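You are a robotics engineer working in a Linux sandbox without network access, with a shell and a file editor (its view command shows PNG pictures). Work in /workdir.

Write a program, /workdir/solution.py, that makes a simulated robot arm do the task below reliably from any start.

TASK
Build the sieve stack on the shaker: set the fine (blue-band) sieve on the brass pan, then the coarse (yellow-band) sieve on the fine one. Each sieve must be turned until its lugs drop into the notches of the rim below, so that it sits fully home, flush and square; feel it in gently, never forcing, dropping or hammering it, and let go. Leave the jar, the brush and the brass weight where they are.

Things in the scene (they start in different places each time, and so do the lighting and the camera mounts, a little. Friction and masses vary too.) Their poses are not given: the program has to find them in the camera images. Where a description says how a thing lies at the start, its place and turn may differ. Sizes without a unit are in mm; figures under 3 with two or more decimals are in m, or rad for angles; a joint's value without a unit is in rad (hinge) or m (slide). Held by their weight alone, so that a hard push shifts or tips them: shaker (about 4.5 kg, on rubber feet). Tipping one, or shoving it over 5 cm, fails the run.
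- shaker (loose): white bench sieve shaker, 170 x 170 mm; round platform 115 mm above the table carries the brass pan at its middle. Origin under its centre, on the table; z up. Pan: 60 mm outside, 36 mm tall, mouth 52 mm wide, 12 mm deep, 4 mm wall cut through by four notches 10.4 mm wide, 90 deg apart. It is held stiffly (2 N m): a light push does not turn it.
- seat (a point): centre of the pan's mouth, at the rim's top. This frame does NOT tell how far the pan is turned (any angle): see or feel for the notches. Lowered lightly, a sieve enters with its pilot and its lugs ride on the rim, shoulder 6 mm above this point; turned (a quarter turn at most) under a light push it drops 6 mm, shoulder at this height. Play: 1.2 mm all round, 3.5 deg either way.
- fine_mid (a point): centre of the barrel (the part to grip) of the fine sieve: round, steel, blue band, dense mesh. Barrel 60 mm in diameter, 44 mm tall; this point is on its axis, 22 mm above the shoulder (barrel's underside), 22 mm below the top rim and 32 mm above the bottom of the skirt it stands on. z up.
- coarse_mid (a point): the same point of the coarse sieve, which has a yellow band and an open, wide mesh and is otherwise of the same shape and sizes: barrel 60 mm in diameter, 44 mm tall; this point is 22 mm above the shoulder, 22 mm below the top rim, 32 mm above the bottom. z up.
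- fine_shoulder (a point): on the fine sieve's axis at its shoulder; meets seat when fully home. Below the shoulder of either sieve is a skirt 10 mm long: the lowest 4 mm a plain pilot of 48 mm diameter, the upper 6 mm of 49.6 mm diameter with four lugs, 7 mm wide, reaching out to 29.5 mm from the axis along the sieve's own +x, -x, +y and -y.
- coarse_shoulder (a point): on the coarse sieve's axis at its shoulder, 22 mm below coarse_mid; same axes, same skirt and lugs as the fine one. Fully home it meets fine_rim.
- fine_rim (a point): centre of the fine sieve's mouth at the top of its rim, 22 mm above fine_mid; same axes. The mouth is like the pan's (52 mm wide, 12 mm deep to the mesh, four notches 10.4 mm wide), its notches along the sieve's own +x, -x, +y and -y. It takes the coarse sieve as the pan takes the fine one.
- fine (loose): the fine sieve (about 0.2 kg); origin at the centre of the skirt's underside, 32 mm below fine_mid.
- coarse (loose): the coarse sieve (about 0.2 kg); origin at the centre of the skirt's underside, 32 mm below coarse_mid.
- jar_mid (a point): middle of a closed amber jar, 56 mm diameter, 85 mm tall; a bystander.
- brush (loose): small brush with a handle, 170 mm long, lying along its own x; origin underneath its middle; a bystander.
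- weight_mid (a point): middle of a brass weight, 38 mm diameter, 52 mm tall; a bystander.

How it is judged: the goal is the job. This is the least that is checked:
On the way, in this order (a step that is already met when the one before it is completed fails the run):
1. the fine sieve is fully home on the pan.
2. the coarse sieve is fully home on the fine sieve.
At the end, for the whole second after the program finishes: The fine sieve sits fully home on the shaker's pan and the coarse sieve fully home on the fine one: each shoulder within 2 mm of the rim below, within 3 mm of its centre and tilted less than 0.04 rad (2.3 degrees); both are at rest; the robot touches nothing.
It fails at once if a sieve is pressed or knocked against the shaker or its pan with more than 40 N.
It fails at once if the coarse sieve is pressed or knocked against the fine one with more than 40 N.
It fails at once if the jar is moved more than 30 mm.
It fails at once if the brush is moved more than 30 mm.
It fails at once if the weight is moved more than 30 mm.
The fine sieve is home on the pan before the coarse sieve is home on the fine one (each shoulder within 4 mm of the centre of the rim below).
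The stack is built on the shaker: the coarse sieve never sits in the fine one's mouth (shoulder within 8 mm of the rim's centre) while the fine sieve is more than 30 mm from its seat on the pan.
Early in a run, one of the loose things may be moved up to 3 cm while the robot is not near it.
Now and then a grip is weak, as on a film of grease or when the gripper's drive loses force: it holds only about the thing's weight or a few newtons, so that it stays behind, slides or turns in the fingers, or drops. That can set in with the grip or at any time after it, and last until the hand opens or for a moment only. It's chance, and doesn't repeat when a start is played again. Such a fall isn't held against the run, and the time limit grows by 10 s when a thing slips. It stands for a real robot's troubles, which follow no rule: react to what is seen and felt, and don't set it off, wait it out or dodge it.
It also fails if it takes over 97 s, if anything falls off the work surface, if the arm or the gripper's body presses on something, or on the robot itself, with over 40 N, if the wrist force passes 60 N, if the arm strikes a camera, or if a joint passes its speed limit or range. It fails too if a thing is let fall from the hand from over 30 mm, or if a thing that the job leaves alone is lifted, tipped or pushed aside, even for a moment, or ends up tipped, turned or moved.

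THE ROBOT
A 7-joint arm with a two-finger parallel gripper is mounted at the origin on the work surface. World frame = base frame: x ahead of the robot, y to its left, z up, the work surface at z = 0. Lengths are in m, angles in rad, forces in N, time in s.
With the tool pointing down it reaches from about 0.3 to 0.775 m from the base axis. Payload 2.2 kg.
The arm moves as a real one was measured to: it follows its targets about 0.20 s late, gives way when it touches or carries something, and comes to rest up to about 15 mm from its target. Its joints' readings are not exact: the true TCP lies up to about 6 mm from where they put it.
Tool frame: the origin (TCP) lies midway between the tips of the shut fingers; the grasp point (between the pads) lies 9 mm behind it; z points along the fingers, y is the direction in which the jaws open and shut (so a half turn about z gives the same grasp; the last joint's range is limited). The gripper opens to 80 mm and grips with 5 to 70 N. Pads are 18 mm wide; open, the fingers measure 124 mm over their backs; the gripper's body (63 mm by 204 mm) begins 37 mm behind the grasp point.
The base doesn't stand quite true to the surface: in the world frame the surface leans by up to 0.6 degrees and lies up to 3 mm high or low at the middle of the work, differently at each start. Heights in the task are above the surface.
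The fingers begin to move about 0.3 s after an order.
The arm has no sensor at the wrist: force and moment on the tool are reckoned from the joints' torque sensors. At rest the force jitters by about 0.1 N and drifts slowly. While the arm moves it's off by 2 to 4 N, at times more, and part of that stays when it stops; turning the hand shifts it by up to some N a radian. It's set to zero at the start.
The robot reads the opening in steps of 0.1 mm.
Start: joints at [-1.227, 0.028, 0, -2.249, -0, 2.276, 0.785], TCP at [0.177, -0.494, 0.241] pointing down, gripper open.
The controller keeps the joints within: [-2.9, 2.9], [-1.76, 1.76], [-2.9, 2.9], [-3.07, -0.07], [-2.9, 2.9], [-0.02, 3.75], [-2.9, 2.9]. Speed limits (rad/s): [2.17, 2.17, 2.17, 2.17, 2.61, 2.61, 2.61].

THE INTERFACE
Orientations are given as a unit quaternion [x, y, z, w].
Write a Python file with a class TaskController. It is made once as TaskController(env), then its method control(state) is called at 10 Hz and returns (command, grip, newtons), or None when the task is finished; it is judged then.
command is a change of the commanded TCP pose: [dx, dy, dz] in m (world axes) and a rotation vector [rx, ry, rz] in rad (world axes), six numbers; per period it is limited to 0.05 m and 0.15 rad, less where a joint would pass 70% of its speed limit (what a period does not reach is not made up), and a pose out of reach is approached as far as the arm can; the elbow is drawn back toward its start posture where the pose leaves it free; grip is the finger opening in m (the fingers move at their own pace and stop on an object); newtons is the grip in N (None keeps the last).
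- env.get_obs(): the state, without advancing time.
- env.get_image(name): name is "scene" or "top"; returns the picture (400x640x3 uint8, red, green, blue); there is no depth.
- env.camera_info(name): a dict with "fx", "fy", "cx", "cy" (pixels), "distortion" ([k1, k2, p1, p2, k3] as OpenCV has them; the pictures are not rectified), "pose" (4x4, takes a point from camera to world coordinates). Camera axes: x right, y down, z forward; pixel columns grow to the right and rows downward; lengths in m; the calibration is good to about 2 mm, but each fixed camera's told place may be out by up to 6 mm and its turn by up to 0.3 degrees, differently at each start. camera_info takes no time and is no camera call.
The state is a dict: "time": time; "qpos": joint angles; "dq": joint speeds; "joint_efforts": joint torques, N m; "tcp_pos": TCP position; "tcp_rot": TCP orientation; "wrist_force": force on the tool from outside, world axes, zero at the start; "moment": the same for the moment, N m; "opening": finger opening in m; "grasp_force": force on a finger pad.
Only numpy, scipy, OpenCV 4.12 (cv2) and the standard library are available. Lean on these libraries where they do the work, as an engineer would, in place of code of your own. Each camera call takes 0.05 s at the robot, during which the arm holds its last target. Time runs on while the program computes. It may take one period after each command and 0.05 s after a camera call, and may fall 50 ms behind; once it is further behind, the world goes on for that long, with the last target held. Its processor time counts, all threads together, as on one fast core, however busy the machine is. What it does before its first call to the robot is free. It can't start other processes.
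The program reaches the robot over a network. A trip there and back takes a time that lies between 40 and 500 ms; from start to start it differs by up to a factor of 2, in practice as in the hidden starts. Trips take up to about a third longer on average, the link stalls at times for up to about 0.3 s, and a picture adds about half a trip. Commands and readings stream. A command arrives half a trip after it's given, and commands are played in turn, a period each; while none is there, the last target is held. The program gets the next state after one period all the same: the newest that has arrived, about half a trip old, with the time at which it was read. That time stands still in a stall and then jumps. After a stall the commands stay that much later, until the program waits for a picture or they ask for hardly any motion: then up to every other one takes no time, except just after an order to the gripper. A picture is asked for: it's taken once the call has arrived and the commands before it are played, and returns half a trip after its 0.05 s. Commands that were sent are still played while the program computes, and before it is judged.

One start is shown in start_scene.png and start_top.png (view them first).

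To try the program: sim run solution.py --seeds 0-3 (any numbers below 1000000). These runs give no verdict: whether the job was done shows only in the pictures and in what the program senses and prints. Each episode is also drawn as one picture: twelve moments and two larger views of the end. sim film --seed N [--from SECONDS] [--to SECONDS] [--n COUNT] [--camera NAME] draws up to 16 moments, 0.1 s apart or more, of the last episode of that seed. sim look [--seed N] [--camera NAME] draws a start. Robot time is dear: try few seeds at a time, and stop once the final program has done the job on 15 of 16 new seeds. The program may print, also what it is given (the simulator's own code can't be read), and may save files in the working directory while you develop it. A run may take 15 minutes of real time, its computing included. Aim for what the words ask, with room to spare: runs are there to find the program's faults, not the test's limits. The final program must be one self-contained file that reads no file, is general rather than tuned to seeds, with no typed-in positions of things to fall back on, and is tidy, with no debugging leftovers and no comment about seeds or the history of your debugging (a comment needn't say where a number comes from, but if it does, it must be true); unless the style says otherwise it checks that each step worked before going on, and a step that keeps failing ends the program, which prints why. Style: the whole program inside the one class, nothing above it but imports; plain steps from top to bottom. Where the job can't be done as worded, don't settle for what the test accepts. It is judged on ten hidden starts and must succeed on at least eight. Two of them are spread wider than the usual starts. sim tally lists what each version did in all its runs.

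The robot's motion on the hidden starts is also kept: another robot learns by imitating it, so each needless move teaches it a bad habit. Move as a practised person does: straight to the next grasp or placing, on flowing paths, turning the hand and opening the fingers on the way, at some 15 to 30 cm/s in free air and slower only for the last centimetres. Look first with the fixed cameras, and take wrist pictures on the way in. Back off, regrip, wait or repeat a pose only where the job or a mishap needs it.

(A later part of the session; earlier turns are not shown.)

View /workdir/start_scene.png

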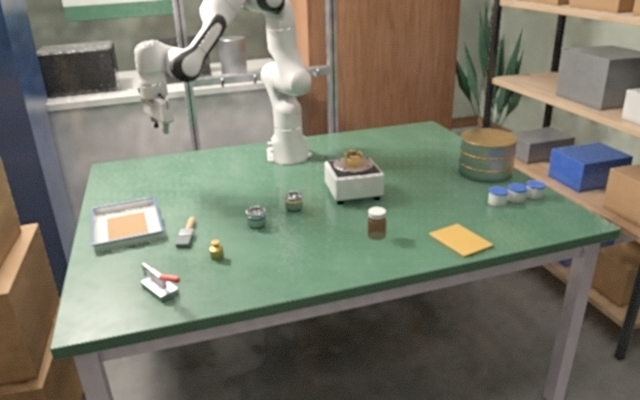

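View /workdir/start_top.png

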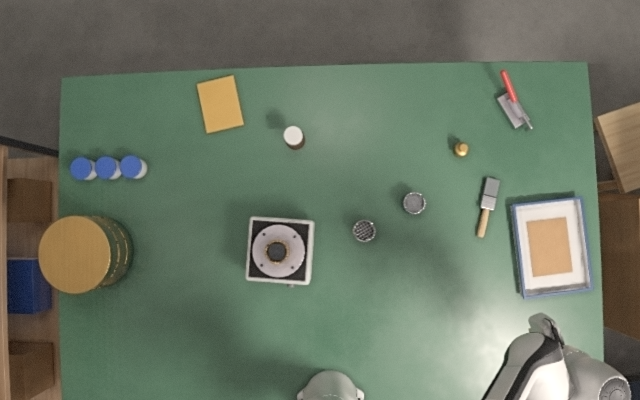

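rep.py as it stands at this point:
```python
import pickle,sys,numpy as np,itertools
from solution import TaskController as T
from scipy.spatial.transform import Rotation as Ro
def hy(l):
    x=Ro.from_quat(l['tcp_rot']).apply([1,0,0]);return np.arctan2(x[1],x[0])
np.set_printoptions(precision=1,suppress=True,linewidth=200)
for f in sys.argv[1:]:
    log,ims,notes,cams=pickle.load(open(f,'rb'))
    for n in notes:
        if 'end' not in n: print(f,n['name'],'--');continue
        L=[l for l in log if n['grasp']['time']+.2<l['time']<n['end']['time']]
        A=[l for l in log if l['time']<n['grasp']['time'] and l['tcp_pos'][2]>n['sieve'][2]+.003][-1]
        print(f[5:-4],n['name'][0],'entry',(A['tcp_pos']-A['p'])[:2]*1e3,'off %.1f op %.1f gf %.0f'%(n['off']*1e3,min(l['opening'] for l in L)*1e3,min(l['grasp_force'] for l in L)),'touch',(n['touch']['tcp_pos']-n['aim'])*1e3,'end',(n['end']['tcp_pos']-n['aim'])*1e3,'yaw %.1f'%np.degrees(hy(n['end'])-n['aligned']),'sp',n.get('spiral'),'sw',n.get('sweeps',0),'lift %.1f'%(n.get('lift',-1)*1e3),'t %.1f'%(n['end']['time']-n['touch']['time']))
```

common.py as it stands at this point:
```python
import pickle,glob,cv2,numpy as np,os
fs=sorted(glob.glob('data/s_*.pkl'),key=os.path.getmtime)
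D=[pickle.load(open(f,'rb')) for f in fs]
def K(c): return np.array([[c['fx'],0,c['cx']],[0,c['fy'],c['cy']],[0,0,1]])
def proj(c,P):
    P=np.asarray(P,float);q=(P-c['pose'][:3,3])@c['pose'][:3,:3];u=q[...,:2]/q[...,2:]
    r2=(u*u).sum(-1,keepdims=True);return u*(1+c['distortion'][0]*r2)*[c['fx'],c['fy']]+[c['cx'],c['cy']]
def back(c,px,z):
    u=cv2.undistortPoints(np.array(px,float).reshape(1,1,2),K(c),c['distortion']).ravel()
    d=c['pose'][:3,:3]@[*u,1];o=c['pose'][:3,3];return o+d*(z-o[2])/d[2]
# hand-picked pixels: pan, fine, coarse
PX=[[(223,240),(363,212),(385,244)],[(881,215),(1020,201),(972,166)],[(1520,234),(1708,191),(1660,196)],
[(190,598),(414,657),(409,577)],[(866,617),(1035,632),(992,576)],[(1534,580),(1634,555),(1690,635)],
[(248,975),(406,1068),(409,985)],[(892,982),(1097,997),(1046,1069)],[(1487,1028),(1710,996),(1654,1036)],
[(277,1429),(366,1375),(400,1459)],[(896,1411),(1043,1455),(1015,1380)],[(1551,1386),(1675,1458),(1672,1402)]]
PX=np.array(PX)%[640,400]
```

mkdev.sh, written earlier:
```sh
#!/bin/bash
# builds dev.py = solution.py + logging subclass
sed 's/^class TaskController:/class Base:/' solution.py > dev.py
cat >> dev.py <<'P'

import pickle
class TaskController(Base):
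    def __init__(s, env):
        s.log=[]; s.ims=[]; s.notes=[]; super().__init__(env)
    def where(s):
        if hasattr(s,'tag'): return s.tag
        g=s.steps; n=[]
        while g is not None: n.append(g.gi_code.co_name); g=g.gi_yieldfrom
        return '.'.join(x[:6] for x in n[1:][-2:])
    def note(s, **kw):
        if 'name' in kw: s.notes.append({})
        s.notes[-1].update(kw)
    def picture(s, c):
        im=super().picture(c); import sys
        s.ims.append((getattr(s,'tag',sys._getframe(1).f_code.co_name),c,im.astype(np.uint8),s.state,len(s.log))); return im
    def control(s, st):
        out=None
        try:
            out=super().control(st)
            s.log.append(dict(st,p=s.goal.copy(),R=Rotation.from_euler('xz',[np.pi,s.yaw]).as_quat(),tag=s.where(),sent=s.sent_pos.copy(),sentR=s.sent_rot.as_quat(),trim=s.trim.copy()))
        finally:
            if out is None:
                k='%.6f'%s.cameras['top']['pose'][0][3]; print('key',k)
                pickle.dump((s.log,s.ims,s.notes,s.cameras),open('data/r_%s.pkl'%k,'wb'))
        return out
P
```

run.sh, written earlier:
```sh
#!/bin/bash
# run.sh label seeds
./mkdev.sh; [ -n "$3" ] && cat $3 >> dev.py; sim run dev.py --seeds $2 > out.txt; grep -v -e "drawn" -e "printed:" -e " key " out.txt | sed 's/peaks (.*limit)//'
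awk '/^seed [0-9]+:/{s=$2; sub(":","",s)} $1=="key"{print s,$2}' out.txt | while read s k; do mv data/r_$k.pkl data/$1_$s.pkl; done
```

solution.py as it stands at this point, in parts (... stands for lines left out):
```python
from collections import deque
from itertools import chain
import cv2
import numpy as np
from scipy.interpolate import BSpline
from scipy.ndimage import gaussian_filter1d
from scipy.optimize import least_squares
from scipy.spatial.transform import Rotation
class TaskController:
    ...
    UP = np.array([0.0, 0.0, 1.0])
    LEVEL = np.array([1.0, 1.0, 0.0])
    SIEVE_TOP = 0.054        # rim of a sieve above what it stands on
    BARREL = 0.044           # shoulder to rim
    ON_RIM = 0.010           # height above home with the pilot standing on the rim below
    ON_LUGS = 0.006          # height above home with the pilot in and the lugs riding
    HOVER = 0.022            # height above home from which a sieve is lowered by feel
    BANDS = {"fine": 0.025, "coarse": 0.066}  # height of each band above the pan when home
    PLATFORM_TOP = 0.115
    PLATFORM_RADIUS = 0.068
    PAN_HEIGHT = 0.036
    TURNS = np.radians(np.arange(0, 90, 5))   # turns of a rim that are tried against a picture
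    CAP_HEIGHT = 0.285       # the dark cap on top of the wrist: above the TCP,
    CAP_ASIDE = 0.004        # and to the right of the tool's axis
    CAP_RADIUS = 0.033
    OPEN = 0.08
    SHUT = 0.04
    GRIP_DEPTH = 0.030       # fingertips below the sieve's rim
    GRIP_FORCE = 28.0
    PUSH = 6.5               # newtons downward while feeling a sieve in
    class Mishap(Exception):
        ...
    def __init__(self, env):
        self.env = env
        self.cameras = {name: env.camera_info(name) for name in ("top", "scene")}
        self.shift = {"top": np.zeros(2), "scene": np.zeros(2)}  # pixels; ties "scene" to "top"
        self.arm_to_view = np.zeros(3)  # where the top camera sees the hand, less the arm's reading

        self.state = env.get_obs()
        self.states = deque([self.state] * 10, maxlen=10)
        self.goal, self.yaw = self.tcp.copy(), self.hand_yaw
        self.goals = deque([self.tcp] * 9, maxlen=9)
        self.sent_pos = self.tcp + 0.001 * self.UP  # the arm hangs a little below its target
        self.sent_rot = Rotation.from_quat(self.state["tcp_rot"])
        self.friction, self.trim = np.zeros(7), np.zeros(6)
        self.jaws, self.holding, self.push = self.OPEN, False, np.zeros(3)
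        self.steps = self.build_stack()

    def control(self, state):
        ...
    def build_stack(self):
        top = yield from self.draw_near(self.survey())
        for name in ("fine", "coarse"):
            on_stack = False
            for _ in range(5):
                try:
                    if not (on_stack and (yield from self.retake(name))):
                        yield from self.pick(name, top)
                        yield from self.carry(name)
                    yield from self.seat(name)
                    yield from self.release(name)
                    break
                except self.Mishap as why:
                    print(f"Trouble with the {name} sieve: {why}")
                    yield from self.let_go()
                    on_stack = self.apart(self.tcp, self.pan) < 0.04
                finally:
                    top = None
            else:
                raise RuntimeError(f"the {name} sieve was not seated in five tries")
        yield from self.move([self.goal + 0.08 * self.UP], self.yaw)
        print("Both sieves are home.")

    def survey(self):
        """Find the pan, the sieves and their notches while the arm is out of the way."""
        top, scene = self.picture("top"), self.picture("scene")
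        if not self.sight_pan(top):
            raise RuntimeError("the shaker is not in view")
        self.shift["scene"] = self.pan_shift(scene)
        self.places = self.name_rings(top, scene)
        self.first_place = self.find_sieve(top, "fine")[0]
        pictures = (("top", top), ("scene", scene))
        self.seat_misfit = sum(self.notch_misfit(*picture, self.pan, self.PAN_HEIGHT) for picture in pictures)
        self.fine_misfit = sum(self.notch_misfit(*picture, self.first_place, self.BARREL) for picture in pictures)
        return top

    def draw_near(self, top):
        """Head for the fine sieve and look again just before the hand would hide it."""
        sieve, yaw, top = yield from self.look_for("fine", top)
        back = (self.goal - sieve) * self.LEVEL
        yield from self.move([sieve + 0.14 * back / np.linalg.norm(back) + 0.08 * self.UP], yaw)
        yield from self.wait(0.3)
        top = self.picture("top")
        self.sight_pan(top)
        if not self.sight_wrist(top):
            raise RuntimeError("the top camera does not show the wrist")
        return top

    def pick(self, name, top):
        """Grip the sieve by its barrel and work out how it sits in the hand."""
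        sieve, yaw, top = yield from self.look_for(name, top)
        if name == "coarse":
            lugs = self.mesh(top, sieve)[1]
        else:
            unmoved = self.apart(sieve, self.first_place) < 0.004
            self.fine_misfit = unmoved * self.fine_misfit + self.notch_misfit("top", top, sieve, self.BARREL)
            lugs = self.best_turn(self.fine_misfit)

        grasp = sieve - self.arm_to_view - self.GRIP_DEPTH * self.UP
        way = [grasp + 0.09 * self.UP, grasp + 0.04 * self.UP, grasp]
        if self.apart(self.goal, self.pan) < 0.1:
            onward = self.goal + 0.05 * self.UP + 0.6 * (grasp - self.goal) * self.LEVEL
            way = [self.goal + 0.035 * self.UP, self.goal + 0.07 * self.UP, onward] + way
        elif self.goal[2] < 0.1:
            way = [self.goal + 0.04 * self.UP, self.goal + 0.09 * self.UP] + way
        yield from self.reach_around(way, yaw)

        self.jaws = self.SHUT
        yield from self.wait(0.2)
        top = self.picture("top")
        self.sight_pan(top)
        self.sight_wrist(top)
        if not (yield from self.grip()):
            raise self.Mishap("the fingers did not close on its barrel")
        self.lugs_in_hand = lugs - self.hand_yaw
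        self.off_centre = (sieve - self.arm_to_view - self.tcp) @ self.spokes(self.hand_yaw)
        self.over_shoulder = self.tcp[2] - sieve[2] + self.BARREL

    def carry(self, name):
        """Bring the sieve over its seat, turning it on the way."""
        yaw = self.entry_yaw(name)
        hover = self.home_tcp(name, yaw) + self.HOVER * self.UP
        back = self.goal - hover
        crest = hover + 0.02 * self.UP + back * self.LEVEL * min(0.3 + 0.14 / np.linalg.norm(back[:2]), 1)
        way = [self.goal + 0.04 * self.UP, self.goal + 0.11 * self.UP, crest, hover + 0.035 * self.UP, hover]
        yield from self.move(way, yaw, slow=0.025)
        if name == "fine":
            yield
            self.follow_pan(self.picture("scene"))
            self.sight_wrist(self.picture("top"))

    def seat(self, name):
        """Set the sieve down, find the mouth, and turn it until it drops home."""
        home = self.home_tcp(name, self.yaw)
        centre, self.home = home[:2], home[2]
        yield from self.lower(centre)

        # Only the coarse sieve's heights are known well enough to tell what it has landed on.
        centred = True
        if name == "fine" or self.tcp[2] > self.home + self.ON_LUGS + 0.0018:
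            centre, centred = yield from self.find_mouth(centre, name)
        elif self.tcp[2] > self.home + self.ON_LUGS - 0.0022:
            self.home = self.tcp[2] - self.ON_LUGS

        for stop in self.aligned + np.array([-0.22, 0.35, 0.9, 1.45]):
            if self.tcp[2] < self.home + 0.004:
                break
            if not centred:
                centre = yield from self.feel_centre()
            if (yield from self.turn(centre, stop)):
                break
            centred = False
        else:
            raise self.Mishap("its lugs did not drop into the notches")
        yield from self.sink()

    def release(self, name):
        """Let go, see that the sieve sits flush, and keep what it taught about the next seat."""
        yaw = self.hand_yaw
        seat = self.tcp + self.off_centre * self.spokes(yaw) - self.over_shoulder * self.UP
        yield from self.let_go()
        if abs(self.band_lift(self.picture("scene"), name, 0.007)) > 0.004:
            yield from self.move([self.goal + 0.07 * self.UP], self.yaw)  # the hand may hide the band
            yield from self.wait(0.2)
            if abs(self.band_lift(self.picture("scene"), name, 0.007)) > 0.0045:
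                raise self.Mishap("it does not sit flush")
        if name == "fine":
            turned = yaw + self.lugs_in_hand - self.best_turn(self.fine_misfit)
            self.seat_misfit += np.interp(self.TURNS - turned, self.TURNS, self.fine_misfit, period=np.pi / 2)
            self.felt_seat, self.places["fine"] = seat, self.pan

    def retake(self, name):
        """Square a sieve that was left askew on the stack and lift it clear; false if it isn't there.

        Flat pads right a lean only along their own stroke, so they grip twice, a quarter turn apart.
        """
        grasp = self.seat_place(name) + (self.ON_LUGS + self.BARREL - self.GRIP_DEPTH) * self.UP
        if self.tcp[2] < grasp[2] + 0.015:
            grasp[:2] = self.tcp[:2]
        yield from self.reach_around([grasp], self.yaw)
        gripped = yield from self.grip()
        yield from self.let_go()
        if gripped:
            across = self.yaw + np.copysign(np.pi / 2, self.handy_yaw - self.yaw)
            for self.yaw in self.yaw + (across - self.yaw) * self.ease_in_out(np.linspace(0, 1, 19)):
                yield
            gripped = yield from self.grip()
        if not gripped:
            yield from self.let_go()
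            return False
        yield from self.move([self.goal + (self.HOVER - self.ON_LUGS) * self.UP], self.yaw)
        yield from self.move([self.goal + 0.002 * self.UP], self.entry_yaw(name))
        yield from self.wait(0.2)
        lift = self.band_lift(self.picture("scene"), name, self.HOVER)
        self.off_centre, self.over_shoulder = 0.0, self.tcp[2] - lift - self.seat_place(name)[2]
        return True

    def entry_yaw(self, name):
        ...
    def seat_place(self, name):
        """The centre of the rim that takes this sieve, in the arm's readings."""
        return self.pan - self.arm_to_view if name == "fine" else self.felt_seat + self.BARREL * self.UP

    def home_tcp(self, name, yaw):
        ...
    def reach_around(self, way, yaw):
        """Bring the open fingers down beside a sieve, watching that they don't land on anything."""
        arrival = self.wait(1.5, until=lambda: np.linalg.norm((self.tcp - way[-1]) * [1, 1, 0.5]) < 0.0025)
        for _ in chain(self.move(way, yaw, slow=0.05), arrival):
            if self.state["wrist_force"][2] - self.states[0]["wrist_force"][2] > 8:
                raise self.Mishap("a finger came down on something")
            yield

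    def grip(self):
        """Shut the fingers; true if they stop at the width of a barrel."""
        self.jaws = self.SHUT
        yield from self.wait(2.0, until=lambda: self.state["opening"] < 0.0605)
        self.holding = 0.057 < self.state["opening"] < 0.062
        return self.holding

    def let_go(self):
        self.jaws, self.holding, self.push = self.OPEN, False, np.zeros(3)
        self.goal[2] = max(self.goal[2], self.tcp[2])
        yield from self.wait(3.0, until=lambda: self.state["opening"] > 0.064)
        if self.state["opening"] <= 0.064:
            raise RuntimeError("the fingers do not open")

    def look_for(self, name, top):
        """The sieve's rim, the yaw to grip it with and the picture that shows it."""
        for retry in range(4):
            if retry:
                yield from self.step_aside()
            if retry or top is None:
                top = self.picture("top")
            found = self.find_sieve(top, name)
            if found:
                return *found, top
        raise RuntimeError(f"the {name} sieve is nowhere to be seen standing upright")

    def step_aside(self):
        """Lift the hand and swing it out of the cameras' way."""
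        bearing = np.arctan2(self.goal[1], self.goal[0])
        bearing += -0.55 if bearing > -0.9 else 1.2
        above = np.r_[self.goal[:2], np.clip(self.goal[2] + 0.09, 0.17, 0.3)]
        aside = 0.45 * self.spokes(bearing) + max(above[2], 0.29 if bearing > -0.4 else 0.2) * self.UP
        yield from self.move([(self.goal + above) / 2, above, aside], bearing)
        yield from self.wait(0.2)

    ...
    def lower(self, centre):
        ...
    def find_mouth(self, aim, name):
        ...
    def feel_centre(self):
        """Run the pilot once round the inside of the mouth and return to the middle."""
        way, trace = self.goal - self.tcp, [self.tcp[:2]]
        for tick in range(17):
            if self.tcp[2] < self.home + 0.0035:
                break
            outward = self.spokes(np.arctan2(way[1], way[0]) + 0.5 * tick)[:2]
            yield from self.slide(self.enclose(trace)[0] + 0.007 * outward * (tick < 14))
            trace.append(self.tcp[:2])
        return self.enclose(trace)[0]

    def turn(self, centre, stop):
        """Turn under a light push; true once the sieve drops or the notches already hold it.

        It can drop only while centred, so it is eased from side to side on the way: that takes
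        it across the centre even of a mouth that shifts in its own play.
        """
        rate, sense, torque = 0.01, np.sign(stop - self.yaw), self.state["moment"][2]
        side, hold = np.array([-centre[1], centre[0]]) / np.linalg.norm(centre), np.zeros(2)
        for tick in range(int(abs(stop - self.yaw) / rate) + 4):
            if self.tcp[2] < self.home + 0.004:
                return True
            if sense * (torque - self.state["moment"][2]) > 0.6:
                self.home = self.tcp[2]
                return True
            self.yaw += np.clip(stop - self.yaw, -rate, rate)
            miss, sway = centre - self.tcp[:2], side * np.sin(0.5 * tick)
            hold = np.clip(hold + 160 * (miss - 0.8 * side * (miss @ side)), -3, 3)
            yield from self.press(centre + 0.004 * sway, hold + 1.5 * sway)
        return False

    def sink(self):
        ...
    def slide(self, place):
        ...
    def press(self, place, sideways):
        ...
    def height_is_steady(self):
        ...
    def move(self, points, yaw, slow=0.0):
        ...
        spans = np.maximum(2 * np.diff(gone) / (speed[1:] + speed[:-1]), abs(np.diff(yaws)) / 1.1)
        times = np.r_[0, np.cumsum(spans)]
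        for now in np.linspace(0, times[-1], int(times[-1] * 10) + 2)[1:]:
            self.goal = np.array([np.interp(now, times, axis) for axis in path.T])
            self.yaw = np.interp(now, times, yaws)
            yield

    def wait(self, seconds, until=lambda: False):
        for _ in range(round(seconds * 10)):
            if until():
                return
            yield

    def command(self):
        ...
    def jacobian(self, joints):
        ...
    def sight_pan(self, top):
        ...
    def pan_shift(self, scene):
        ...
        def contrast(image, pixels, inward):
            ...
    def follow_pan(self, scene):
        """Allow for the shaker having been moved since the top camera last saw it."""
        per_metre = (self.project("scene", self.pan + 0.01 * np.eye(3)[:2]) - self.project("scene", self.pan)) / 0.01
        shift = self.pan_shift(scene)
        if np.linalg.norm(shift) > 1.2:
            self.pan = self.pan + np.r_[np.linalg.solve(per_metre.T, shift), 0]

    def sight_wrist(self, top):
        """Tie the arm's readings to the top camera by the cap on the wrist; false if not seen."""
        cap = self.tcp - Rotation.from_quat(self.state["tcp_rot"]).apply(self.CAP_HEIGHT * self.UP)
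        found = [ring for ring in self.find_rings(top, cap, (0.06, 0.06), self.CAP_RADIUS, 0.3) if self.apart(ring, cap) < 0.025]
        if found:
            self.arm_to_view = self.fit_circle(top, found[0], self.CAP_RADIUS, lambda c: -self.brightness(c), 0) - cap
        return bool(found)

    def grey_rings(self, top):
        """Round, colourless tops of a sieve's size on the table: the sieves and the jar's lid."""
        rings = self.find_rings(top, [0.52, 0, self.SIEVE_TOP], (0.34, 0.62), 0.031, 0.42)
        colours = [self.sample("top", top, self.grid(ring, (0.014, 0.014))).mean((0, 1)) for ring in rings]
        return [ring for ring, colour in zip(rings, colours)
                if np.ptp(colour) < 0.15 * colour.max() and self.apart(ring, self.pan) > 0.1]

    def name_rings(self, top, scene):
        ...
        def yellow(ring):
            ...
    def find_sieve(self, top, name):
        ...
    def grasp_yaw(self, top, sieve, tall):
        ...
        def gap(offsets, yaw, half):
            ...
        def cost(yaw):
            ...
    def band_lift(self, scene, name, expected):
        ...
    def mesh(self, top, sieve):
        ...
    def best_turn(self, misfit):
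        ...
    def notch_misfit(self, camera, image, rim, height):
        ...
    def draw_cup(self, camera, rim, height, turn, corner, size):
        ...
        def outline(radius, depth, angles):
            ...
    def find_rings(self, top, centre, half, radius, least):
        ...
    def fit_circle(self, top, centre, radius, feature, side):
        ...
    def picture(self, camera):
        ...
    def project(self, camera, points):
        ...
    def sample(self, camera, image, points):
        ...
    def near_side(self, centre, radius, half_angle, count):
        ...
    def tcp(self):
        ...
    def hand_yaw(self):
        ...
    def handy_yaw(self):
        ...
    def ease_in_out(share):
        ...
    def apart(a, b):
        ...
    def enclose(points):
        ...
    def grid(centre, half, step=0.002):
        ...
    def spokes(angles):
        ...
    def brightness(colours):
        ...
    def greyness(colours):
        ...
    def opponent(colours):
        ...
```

```bash
cd /workdir; cp solution.py v4.py; cat > ed.py <<'E'
s=open('v4.py').read()
def cut(a,b,new):
    global s
    i=s.index(a);j=s.index(b,i);s=s[:i]+new+s[j:]
def rep(a,b):
    global s
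    assert a in s,a
    s=s.replace(a,b)
rep("        top = yield from self.draw_near(self.survey())\n","        sieve, yaw = self.survey()\n        yield from self.draw_near(sieve, yaw)\n")
rep("                finally:\n                    top = None\n","")
rep("self.pick(name, top)","self.pick(name)");rep("def pick(self, name, top)","def pick(self, name)");rep("self.look_for(name, top)","self.look_for(name)")
rep('self.first_place = self.find_sieve(top, "fine")[0]','self.first_place, yaw = self.find_sieve(top, "fine")')
rep("for picture in pictures)\n        return top\n","for picture in pictures)\n        return self.first_place, yaw\n")
cut("    def draw_near","    def pick",'''    def draw_near(self, sieve, yaw):
        """Head for the sieve as far as the hand can go without hiding it."""
        back = (self.goal - sieve) * self.LEVEL
        yield from self.move([sieve + 0.14 * back / np.linalg.norm(back) + 0.08 * self.UP], yaw)
        yield from self.wait(0.3)

''')
cut("    def look_for","    def step_aside",'''    def look_for(self, name):
        """The sieve's rim, the yaw to grip it with and the picture that shows it."""
        for retry in range(4):
            if retry:
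                yield from self.step_aside()
            top = self.picture("top")
            if self.apart(self.tcp, self.pan) > 0.2:
                self.sight_pan(top)
                self.sight_wrist(top, "table")
            found = self.find_sieve(top, name)
            if found and "table" in self.arm_to_view:
                return *found, top
        raise RuntimeError(f"the top camera does not show the wrist and the {name} sieve upright on the table")

''')
rep("bearing)\n        yield from self.wait(0.2)","bearing)\n        yield from self.wait(0.3)")
cut("        self.arm_to_view = np.zeros(3)","\n","        self.arm_to_view = {}  # per region: where the top camera sees the hand, less the arm's reading")
rep("sieve - self.arm_to_view ",'sieve - self.arm_to_view["table"] ')
rep("        self.sight_wrist(top)\n",'        self.sight_wrist(top, "table")\n')
rep('self.sight_wrist(self.picture("top"))','self.sight_wrist(self.picture("top"), "stack")')
cut("        return self.pan - self.arm_to_view if","\n",'''        if name == "coarse":
            return self.felt_seat + self.BARREL * self.UP
        return self.pan - self.arm_to_view.get("stack", self.arm_to_view["table"])''')
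cut("    def sight_wrist","    def grey_rings",'''    def sight_wrist(self, top, region):
        """Tie the arm's readings in this region to the top camera, by the cap on the wrist."""
        right = self.spokes(np.arctan2(self.tcp[1], self.tcp[0]) - np.pi / 2)
        cap = self.tcp - Rotation.from_quat(self.state["tcp_rot"]).apply(self.CAP_HEIGHT * self.UP) + self.CAP_ASIDE * right
        found = self.find_rings(top, cap, (0.06, 0.06), self.CAP_RADIUS, 0.3)
        if found and self.apart(found[0], cap) < 0.025:
            seen = self.fit_circle(top, found[0], self.CAP_RADIUS, lambda colours: -self.brightness(colours), 0)
            self.arm_to_view[region] = seen - cap

''')
cut("    def grip","    def let_go",'''    def grip(self):
        """Shut the fingers, again if they fail to squeeze; true if they hold a barrel."""
        def shut():
            return self.state["opening"] < (0.0605 if self.state["grasp_force"] > 10 else 0.056)

        for retry in range(2):
            if retry:
                yield from self.let_go()
            self.jaws = self.SHUT
            yield from self.wait(2.0, until=shut)
            self.holding = 0.057 < self.state["opening"] < 0.062
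            if not self.holding or self.state["grasp_force"] > 10:
                break
        return self.holding

''')
cut("            across = self.yaw + np.copysign","            gripped = yield","            yield from self.swivel(self.yaw + np.copysign(np.pi / 2, self.handy_yaw + 0.4 - self.yaw))\n")
rep("        yield from self.move([self.goal + 0.002 * self.UP], self.entry_yaw(name))\n","        yield from self.swivel(self.entry_yaw(name))\n")
rep("    def wait(self",'''    def swivel(self, yaw):
        start = self.yaw
        for share in self.ease_in_out(np.linspace(0, 1, int(abs(yaw - start) * 12) + 3)[1:]):
            self.yaw = start + share * (yaw - start)
            yield

    def wait(self''')
rep("    HOVER =","    DROPPING = 0.0048        # lower than this above home, the lugs are in the notches\n    HOVER =")
rep("self.home + 0.004:","self.home + self.DROPPING:");rep("self.home + 0.0035:","self.home + self.DROPPING:")
rep("        yield from self.lower(centre)\n","        yield from self.lower(centre)\n        landed = self.tcp[2]\n")
rep('name == "fine" or self.tcp[2] > self.home','name == "fine" or landed > self.home')
rep("        elif self.tcp[2] > self.home + self.ON_LUGS - 0.0022:\n            self.home = self.tcp[2] - self.ON_LUGS","        elif landed > self.home + self.ON_LUGS - 0.0022:\n            self.home = landed - self.ON_LUGS")
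rep("        yield from self.sink()\n",'''
        # A drop during the spiral may have been the last one, if it had landed on its lugs.
        from_lugs = landed - self.ON_LUGS
        yield from self.sink([self.home] + [from_lugs] * int(abs(from_lugs - home[2]) < 0.003))
''')
cut("    def sink","    def slide",'''    def sink(self, homes):
        """Stop turning and give way sideways until the sieve rests at one of these heights."""
        self.yaw = self.hand_yaw
        for tick in range(35):
            if tick < 4:
                centre = self.tcp[:2]
            stuck = tick > 11  # then a small circle frees it
            yield from self.press(centre + stuck * 0.003 * self.spokes(0.5 * tick)[:2], np.zeros(2))
            there = any(-0.003 < self.tcp[2] - home < (0.0022 if stuck else 0.0013) for home in homes)
            if tick > 4 and there and self.height_is_steady():
                return
        raise self.Mishap("it did not sink by the depth of its lugs")

''')
open('solution.py','w').write(s)
s=open('mkdev.sh').read().replace("name,top)","name)").replace("cap0=s.arm_to_view","cap0=s.arm_to_view['table']").replace("cap1=s.arm_to_view","cap1=s.arm_to_view.get('stack')").replace("def sink(s)","def sink(s,h)").replace("sink()","sink(h)").replace(",notches=s.notches","")
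open('mkdev.sh','w').write(s)
E
python3 ed.py; ./run.sh e 2,7,8,12-16; python3 rep.py data/e_*.pkl
```

```text
seed 2: ran (30.64 s, 0.47 s of it while the program computed)
  : {'wrist_N': 7.93, 'joint_speed': 0.36}
    Both sieves are home.
seed 7: ran (32.52 s, 0.57 s of it while the program computed)
  : {'wrist_N': 6.98, 'joint_speed': 0.53}
    Both sieves are home.
seed 8: ran (41.99 s, 0.71 s of it while the program computed)
  : {'wrist_N': 8.85, 'joint_speed': 0.33}
    Trouble with the coarse sieve: it slipped out of the fingers
    Both sieves are home.
seed 12: ran (31.68 s, 0.48 s of it while the program computed)
  : {'wrist_N': 7.17, 'joint_speed': 0.4}
    Both sieves are home.
seed 13: ran (33.93 s, 0.57 s of it while the program computed)
  : {'wrist_N': 6.45, 'joint_speed': 0.5}
    Both sieves are home.
seed 14: ran (30.22 s, 0.49 s of it while the program computed)
  : {'wrist_N': 7.33, 'joint_speed': 0.41}
    Both sieves are home.
seed 15: ran (1.8 s, 0.12 s of it while the program computed)
  : {'wrist_N': 0.07, 'joint_speed': 0.0}
    Stopped: the coarse sieve is not in view
seed 16: ran (35.68 s, 0.74 s of it while the program computed)
  : {'wrist_N': 11.61, 'joint_speed': 0.39}
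    Trouble with the fine sieve: a finger came down on something
    Both sieves are home.
8 run
e_12 f entry [-1.4  4.7] off 0.9 op 59.5 gf 28 touch [1.3 0.3 4.4] end [-1.7 -0.7 -1.4] yaw -0.1 sp -26 sw 1 lift -0.5 t 4.9
e_12 c entry [-1.5  1.4] off -0.1 op 59.5 gf 28 touch [ 0.5 -0.4  1.5] end [ 0.5 -0.5  1.5] yaw 3.9 sp None sw 0 lift 0.5 t 1.3
e_13 f entry [-2.2  1. ] off -0.1 op 59.5 gf 28 touch [ 0.1 -0.5  7.5] end [-0.8  0.1  1.8] yaw -1.1 sp -26 sw 1 lift 3.0 t 5.5
e_13 c entry [-5.4 -1.2] off -1.7 op 59.5 gf 28 touch [ 1.  -0.6  5.7] end [ 0.4 -2.8  0.1] yaw -0.5 sp None sw 1 lift 0.5 t 2.3
e_14 f entry [-2.9  2.1] off 0.6 op 59.5 gf 28 touch [1.6 0.  9.9] end [-0.6  3.4  0.3] yaw 1.0 sp 5 sw 1 lift -1.0 t 4.3
e_14 c entry [-5.4  2.4] off -1.5 op 59.5 gf 28 touch [ 0.1 -0.3  6.4] end [ 0.  -2.   0.9] yaw 0.1 sp None sw 1 lift -0.5 t 1.8
e_16 f entry [-2.2  3.2] off 0.3 op 59.5 gf 28 touch [ 0.2 -0.8  9.2] end [ 0.7  3.3 -0.6] yaw 0.4 sp 5 sw 1 lift -2.0 t 4.4
e_16 c entry [-1.8  1.5] off 0.1 op 59.5 gf 28 touch [ 0.1 -0.3  4.9] end [ 0.5 -2.1 -0.4] yaw 1.1 sp None sw 1 lift -0.5 t 1.5
e_2 f entry [-2.7  0.9] off 0.1 op 59.5 gf 28 touch [0.8 0.2 2.1] end [-0.6  0.1  2.1] yaw 4.4 sp -26 sw 1 lift 0.0 t 4.5
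e_2 c entry [-3.5  1.4] off -0.7 op 59.5 gf 28 touch [ 0.2 -1.2  7.3] end [-1.3  1.1  2.2] yaw 3.2 sp None sw 1 lift -1.0 t 1.2
e_7 f entry [-1.8  2. ] off -0.6 op 59.5 gf 28 touch [ 1.1 -0.6 11. ] end [-0.7 -2.2  5.3] yaw 2.7 sp -26 sw 1 lift -1.0 t 4.4
e_7 c entry [-4.4  2. ] off 1.2 op 59.5 gf 28 touch [ 0.1 -0.9  5.7] end [-2.   4.3  1.1] yaw 3.0 sp None sw 1 lift -2.0 t 1.9
e_8 f entry [-1.7  2.8] off 0.4 op 59.5 gf 28 touch [ 0.2 -0.4  5. ] end [0.9 0.6 0.1] yaw 2.4 sp 4 sw 1 lift 0.5 t 4.4
data/e_8.pkl coarse --
e_8 c entry [-1.6  4.6] off 0.1 op 59.5 gf 14 touch [ 0.7 -1.2  8. ] end [-0.2 -1.2  2.1] yaw 0.2 sp -38 sw 1 lift 0.5 t 5.4
```

```bash
cd /workdir; cat > v.py <<'E'
from common import *
from solution import TaskController as T
np.set_printoptions(precision=3,suppress=True,linewidth=220)
R=[]
for f in('e_15','e_16'):
    log,ims,ns,c=pickle.load(open(f'data/{f}.pkl','rb'));t=T.__new__(T);t.cameras=c;t.shift={'top':0,'scene':0}
    for x in [x for x in ims if x[1]=='top'][:5]:
        I=x[2].astype(np.float32);t.sight_pan(I);print(f,x[0],x[3]['time'],x[3]['tcp_pos'],[(r[:2],round(float(t.mesh(I,r)[0]),3)) for r in t.grey_rings(I)])
    if f=='e_15':
        for th in(.42,.35,.3):print(th,[(r[:2],t.sample('top',I,t.grid(r,(.014,.014))).mean((0,1)).round()) for r in t.find_rings(I,[.52,0,.054],(.34,.62),.031,th)][:7])
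    R.append(np.hstack([ims[0][2],ims[1 if f=='e_15' else 2][2]]))
for l in log[34:52]: print(l['time'],l['tag'],l['tcp_pos'],l['p'],l['wrist_force'])
cv2.imwrite('pics/z0.png',cv2.resize(np.vstack(R),None,fx=1.5,fy=1.5)[...,::-1])
log=pickle.load(open('data/e_8.pkl','rb'))[0];print([(l['tag'][:4],round(l['tcp_pos'][2]*1e3),round(l['opening']*1e3),round(l['grasp_force'])) for l in log[160:215:2]])
E
python3 v.py; python3 pc.py data/e_{2,8,12}.pkl; python3 v.py >/dev/null
```

View /workdir/pics/z0.png

View /workdir/pics/plot.png

```text
e_15 survey 0.15 [ 0.177 -0.494  0.24 ] [(array([ 0.382, -0.224]), 0.004), (array([0.75 , 0.082]), 0.004), (array([ 0.612, -0.254]), 0.009)]
0.42 [(array([0.658, 0.55 ]), array([ 84., 110., 179.], dtype=float32)), (array([0.514, 0.26 ]), array([101.,  99.,  94.], dtype=float32)), (array([ 0.382, -0.224]), array([136., 139., 136.], dtype=float32)), (array([0.75 , 0.082]), array([220., 212., 206.], dtype=float32)), (array([ 0.612, -0.254]), array([132., 131., 126.], dtype=float32))]
0.35 [(array([0.658, 0.55 ]), array([ 84., 110., 179.], dtype=float32)), (array([0.514, 0.26 ]), array([101.,  99.,  94.], dtype=float32)), (array([ 0.382, -0.224]), array([136., 139., 136.], dtype=float32)), (array([0.75 , 0.082]), array([220., 212., 206.], dtype=float32)), (array([ 0.612, -0.254]), array([132., 131., 126.], dtype=float32))]
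0.3 [(array([0.658, 0.55 ]), array([ 84., 110., 179.], dtype=float32)), (array([0.514, 0.26 ]), array([101.,  99.,  94.], dtype=float32)), (array([ 0.382, -0.224]), array([136., 139., 136.], dtype=float32)), (array([0.75 , 0.082]), array([220., 212., 206.], dtype=float32)), (array([ 0.612, -0.254]), array([132., 131., 126.], dtype=float32)), (array([ 0.204, -0.578]), array([155., 154., 146.], dtype=float32))]
e_16 survey 0.1167 [ 0.177 -0.494  0.24 ] [(array([ 0.396, -0.236]), 0.019), (array([ 0.556, -0.154]), 0.006), (array([0.796, 0.066]), 0.002)]
e_16 look_for 2.9417 [ 0.451 -0.247  0.134] [(array([ 0.556, -0.154]), 0.006), (array([0.796, 0.066]), 0.002)]
e_16 look_for 4.8167 [ 0.559 -0.153  0.046] [(array([ 0.396, -0.236]), 0.022), (array([0.794, 0.066]), 0.004)]
e_16 look_for 7.4 [ 0.309 -0.33   0.202] [(array([ 0.56 , -0.124]), 0.003), (array([ 0.396, -0.236]), 0.014), (array([0.796, 0.066]), 0.003)]
e_16 pick 10.9167 [ 0.564 -0.121  0.025] [(array([ 0.396, -0.236]), 0.018), (array([0.796, 0.066]), 0.003)]
4.275 reach_around [ 0.555 -0.148  0.079] [ 0.557 -0.154  0.045] [2.698 1.656 0.583]
4.375 reach_around [ 0.555 -0.15   0.066] [ 0.557 -0.154  0.039] [2.366 0.254 0.019]
4.4667 reach_around [ 0.555 -0.152  0.057] [ 0.557 -0.154  0.034] [0.981 0.781 3.473]
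4.5667 reach_around [ 0.556 -0.153  0.051] [ 0.557 -0.154  0.03 ] [ 2.433 -0.038  0.448]
4.6667 step_aside [ 0.556 -0.153  0.045] [ 0.557 -0.154  0.049] [-8.309  4.967 38.575]
5.0083 step_aside [ 0.559 -0.153  0.046] [ 0.557 -0.154  0.058] [-0.381  0.783  8.891]
5.1083 step_aside [ 0.559 -0.153  0.046] [ 0.557 -0.154  0.073] [0.944 0.442 3.013]
5.2 step_aside [ 0.559 -0.153  0.047] [ 0.557 -0.154  0.094] [ 2.011  0.65  -0.396]
5.3083 step_aside [ 0.559 -0.154  0.052] [ 0.557 -0.154  0.12 ] [ 2.796  0.273 -0.895]
5.4 step_aside [ 0.56  -0.155  0.061] [ 0.554 -0.156  0.146] [ 3.82   0.639 -0.785]
5.5083 step_aside [ 0.561 -0.156  0.079] [ 0.534 -0.17   0.158] [ 3.445  1.056 -1.694]
5.6083 step_aside [ 0.562 -0.158  0.102] [ 0.513 -0.185  0.165] [ 2.556  1.11  -1.248]
5.6917 step_aside [ 0.562 -0.159  0.124] [ 0.491 -0.2    0.171] [ 3.784  1.499 -0.207]
5.8083 step_aside [ 0.554 -0.166  0.152] [ 0.469 -0.216  0.175] [4.042 2.123 0.674]
5.9083 step_aside [ 0.537 -0.181  0.165] [ 0.447 -0.231  0.18 ] [4.007 2.228 0.894]
6.0 step_aside [ 0.516 -0.198  0.172] [ 0.425 -0.246  0.184] [ 3.347  1.362 -0.492]
6.1083 step_aside [ 0.489 -0.218  0.175] [ 0.403 -0.262  0.187] [1.852 0.567 0.448]
6.2083 step_aside [ 0.464 -0.235  0.178] [ 0.381 -0.277  0.19 ] [ 2.052  0.116 -0.789]
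[('reac', 220, 80, 0), ('reac', 213, 80, 0), ('reac', 193, 80, 0), ('reac', 169, 80, 0), ('reac', 145, 80, 0), ('reac', 110, 80, 0), ('reac', 79, 80, 0), ('reac', 58, 80, 0), ('reac', 45, 80, 0), ('reac', 35, 80, 0), ('reac', 28, 80, 0), ('pick', 25, 80, 0), ('grip', 26, 64, 0), ('carr', 25, 60, 28), ('carr', 27, 60, 6), ('carr', 44, 59, 6), ('let_', 86, 42, 0), ('let_', 141, 40, 0), ('let_', 161, 41, 0), ('let_', 154, 58, 0), ('step', 151, 80, 0), ('step', 151, 80, 0), ('step', 165, 80, 0), ('step', 203, 80, 0), ('step', 234, 80, 0), ('step', 238, 80, 0), ('step', 237, 80, 0), ('step', 239, 80, 0)]
```

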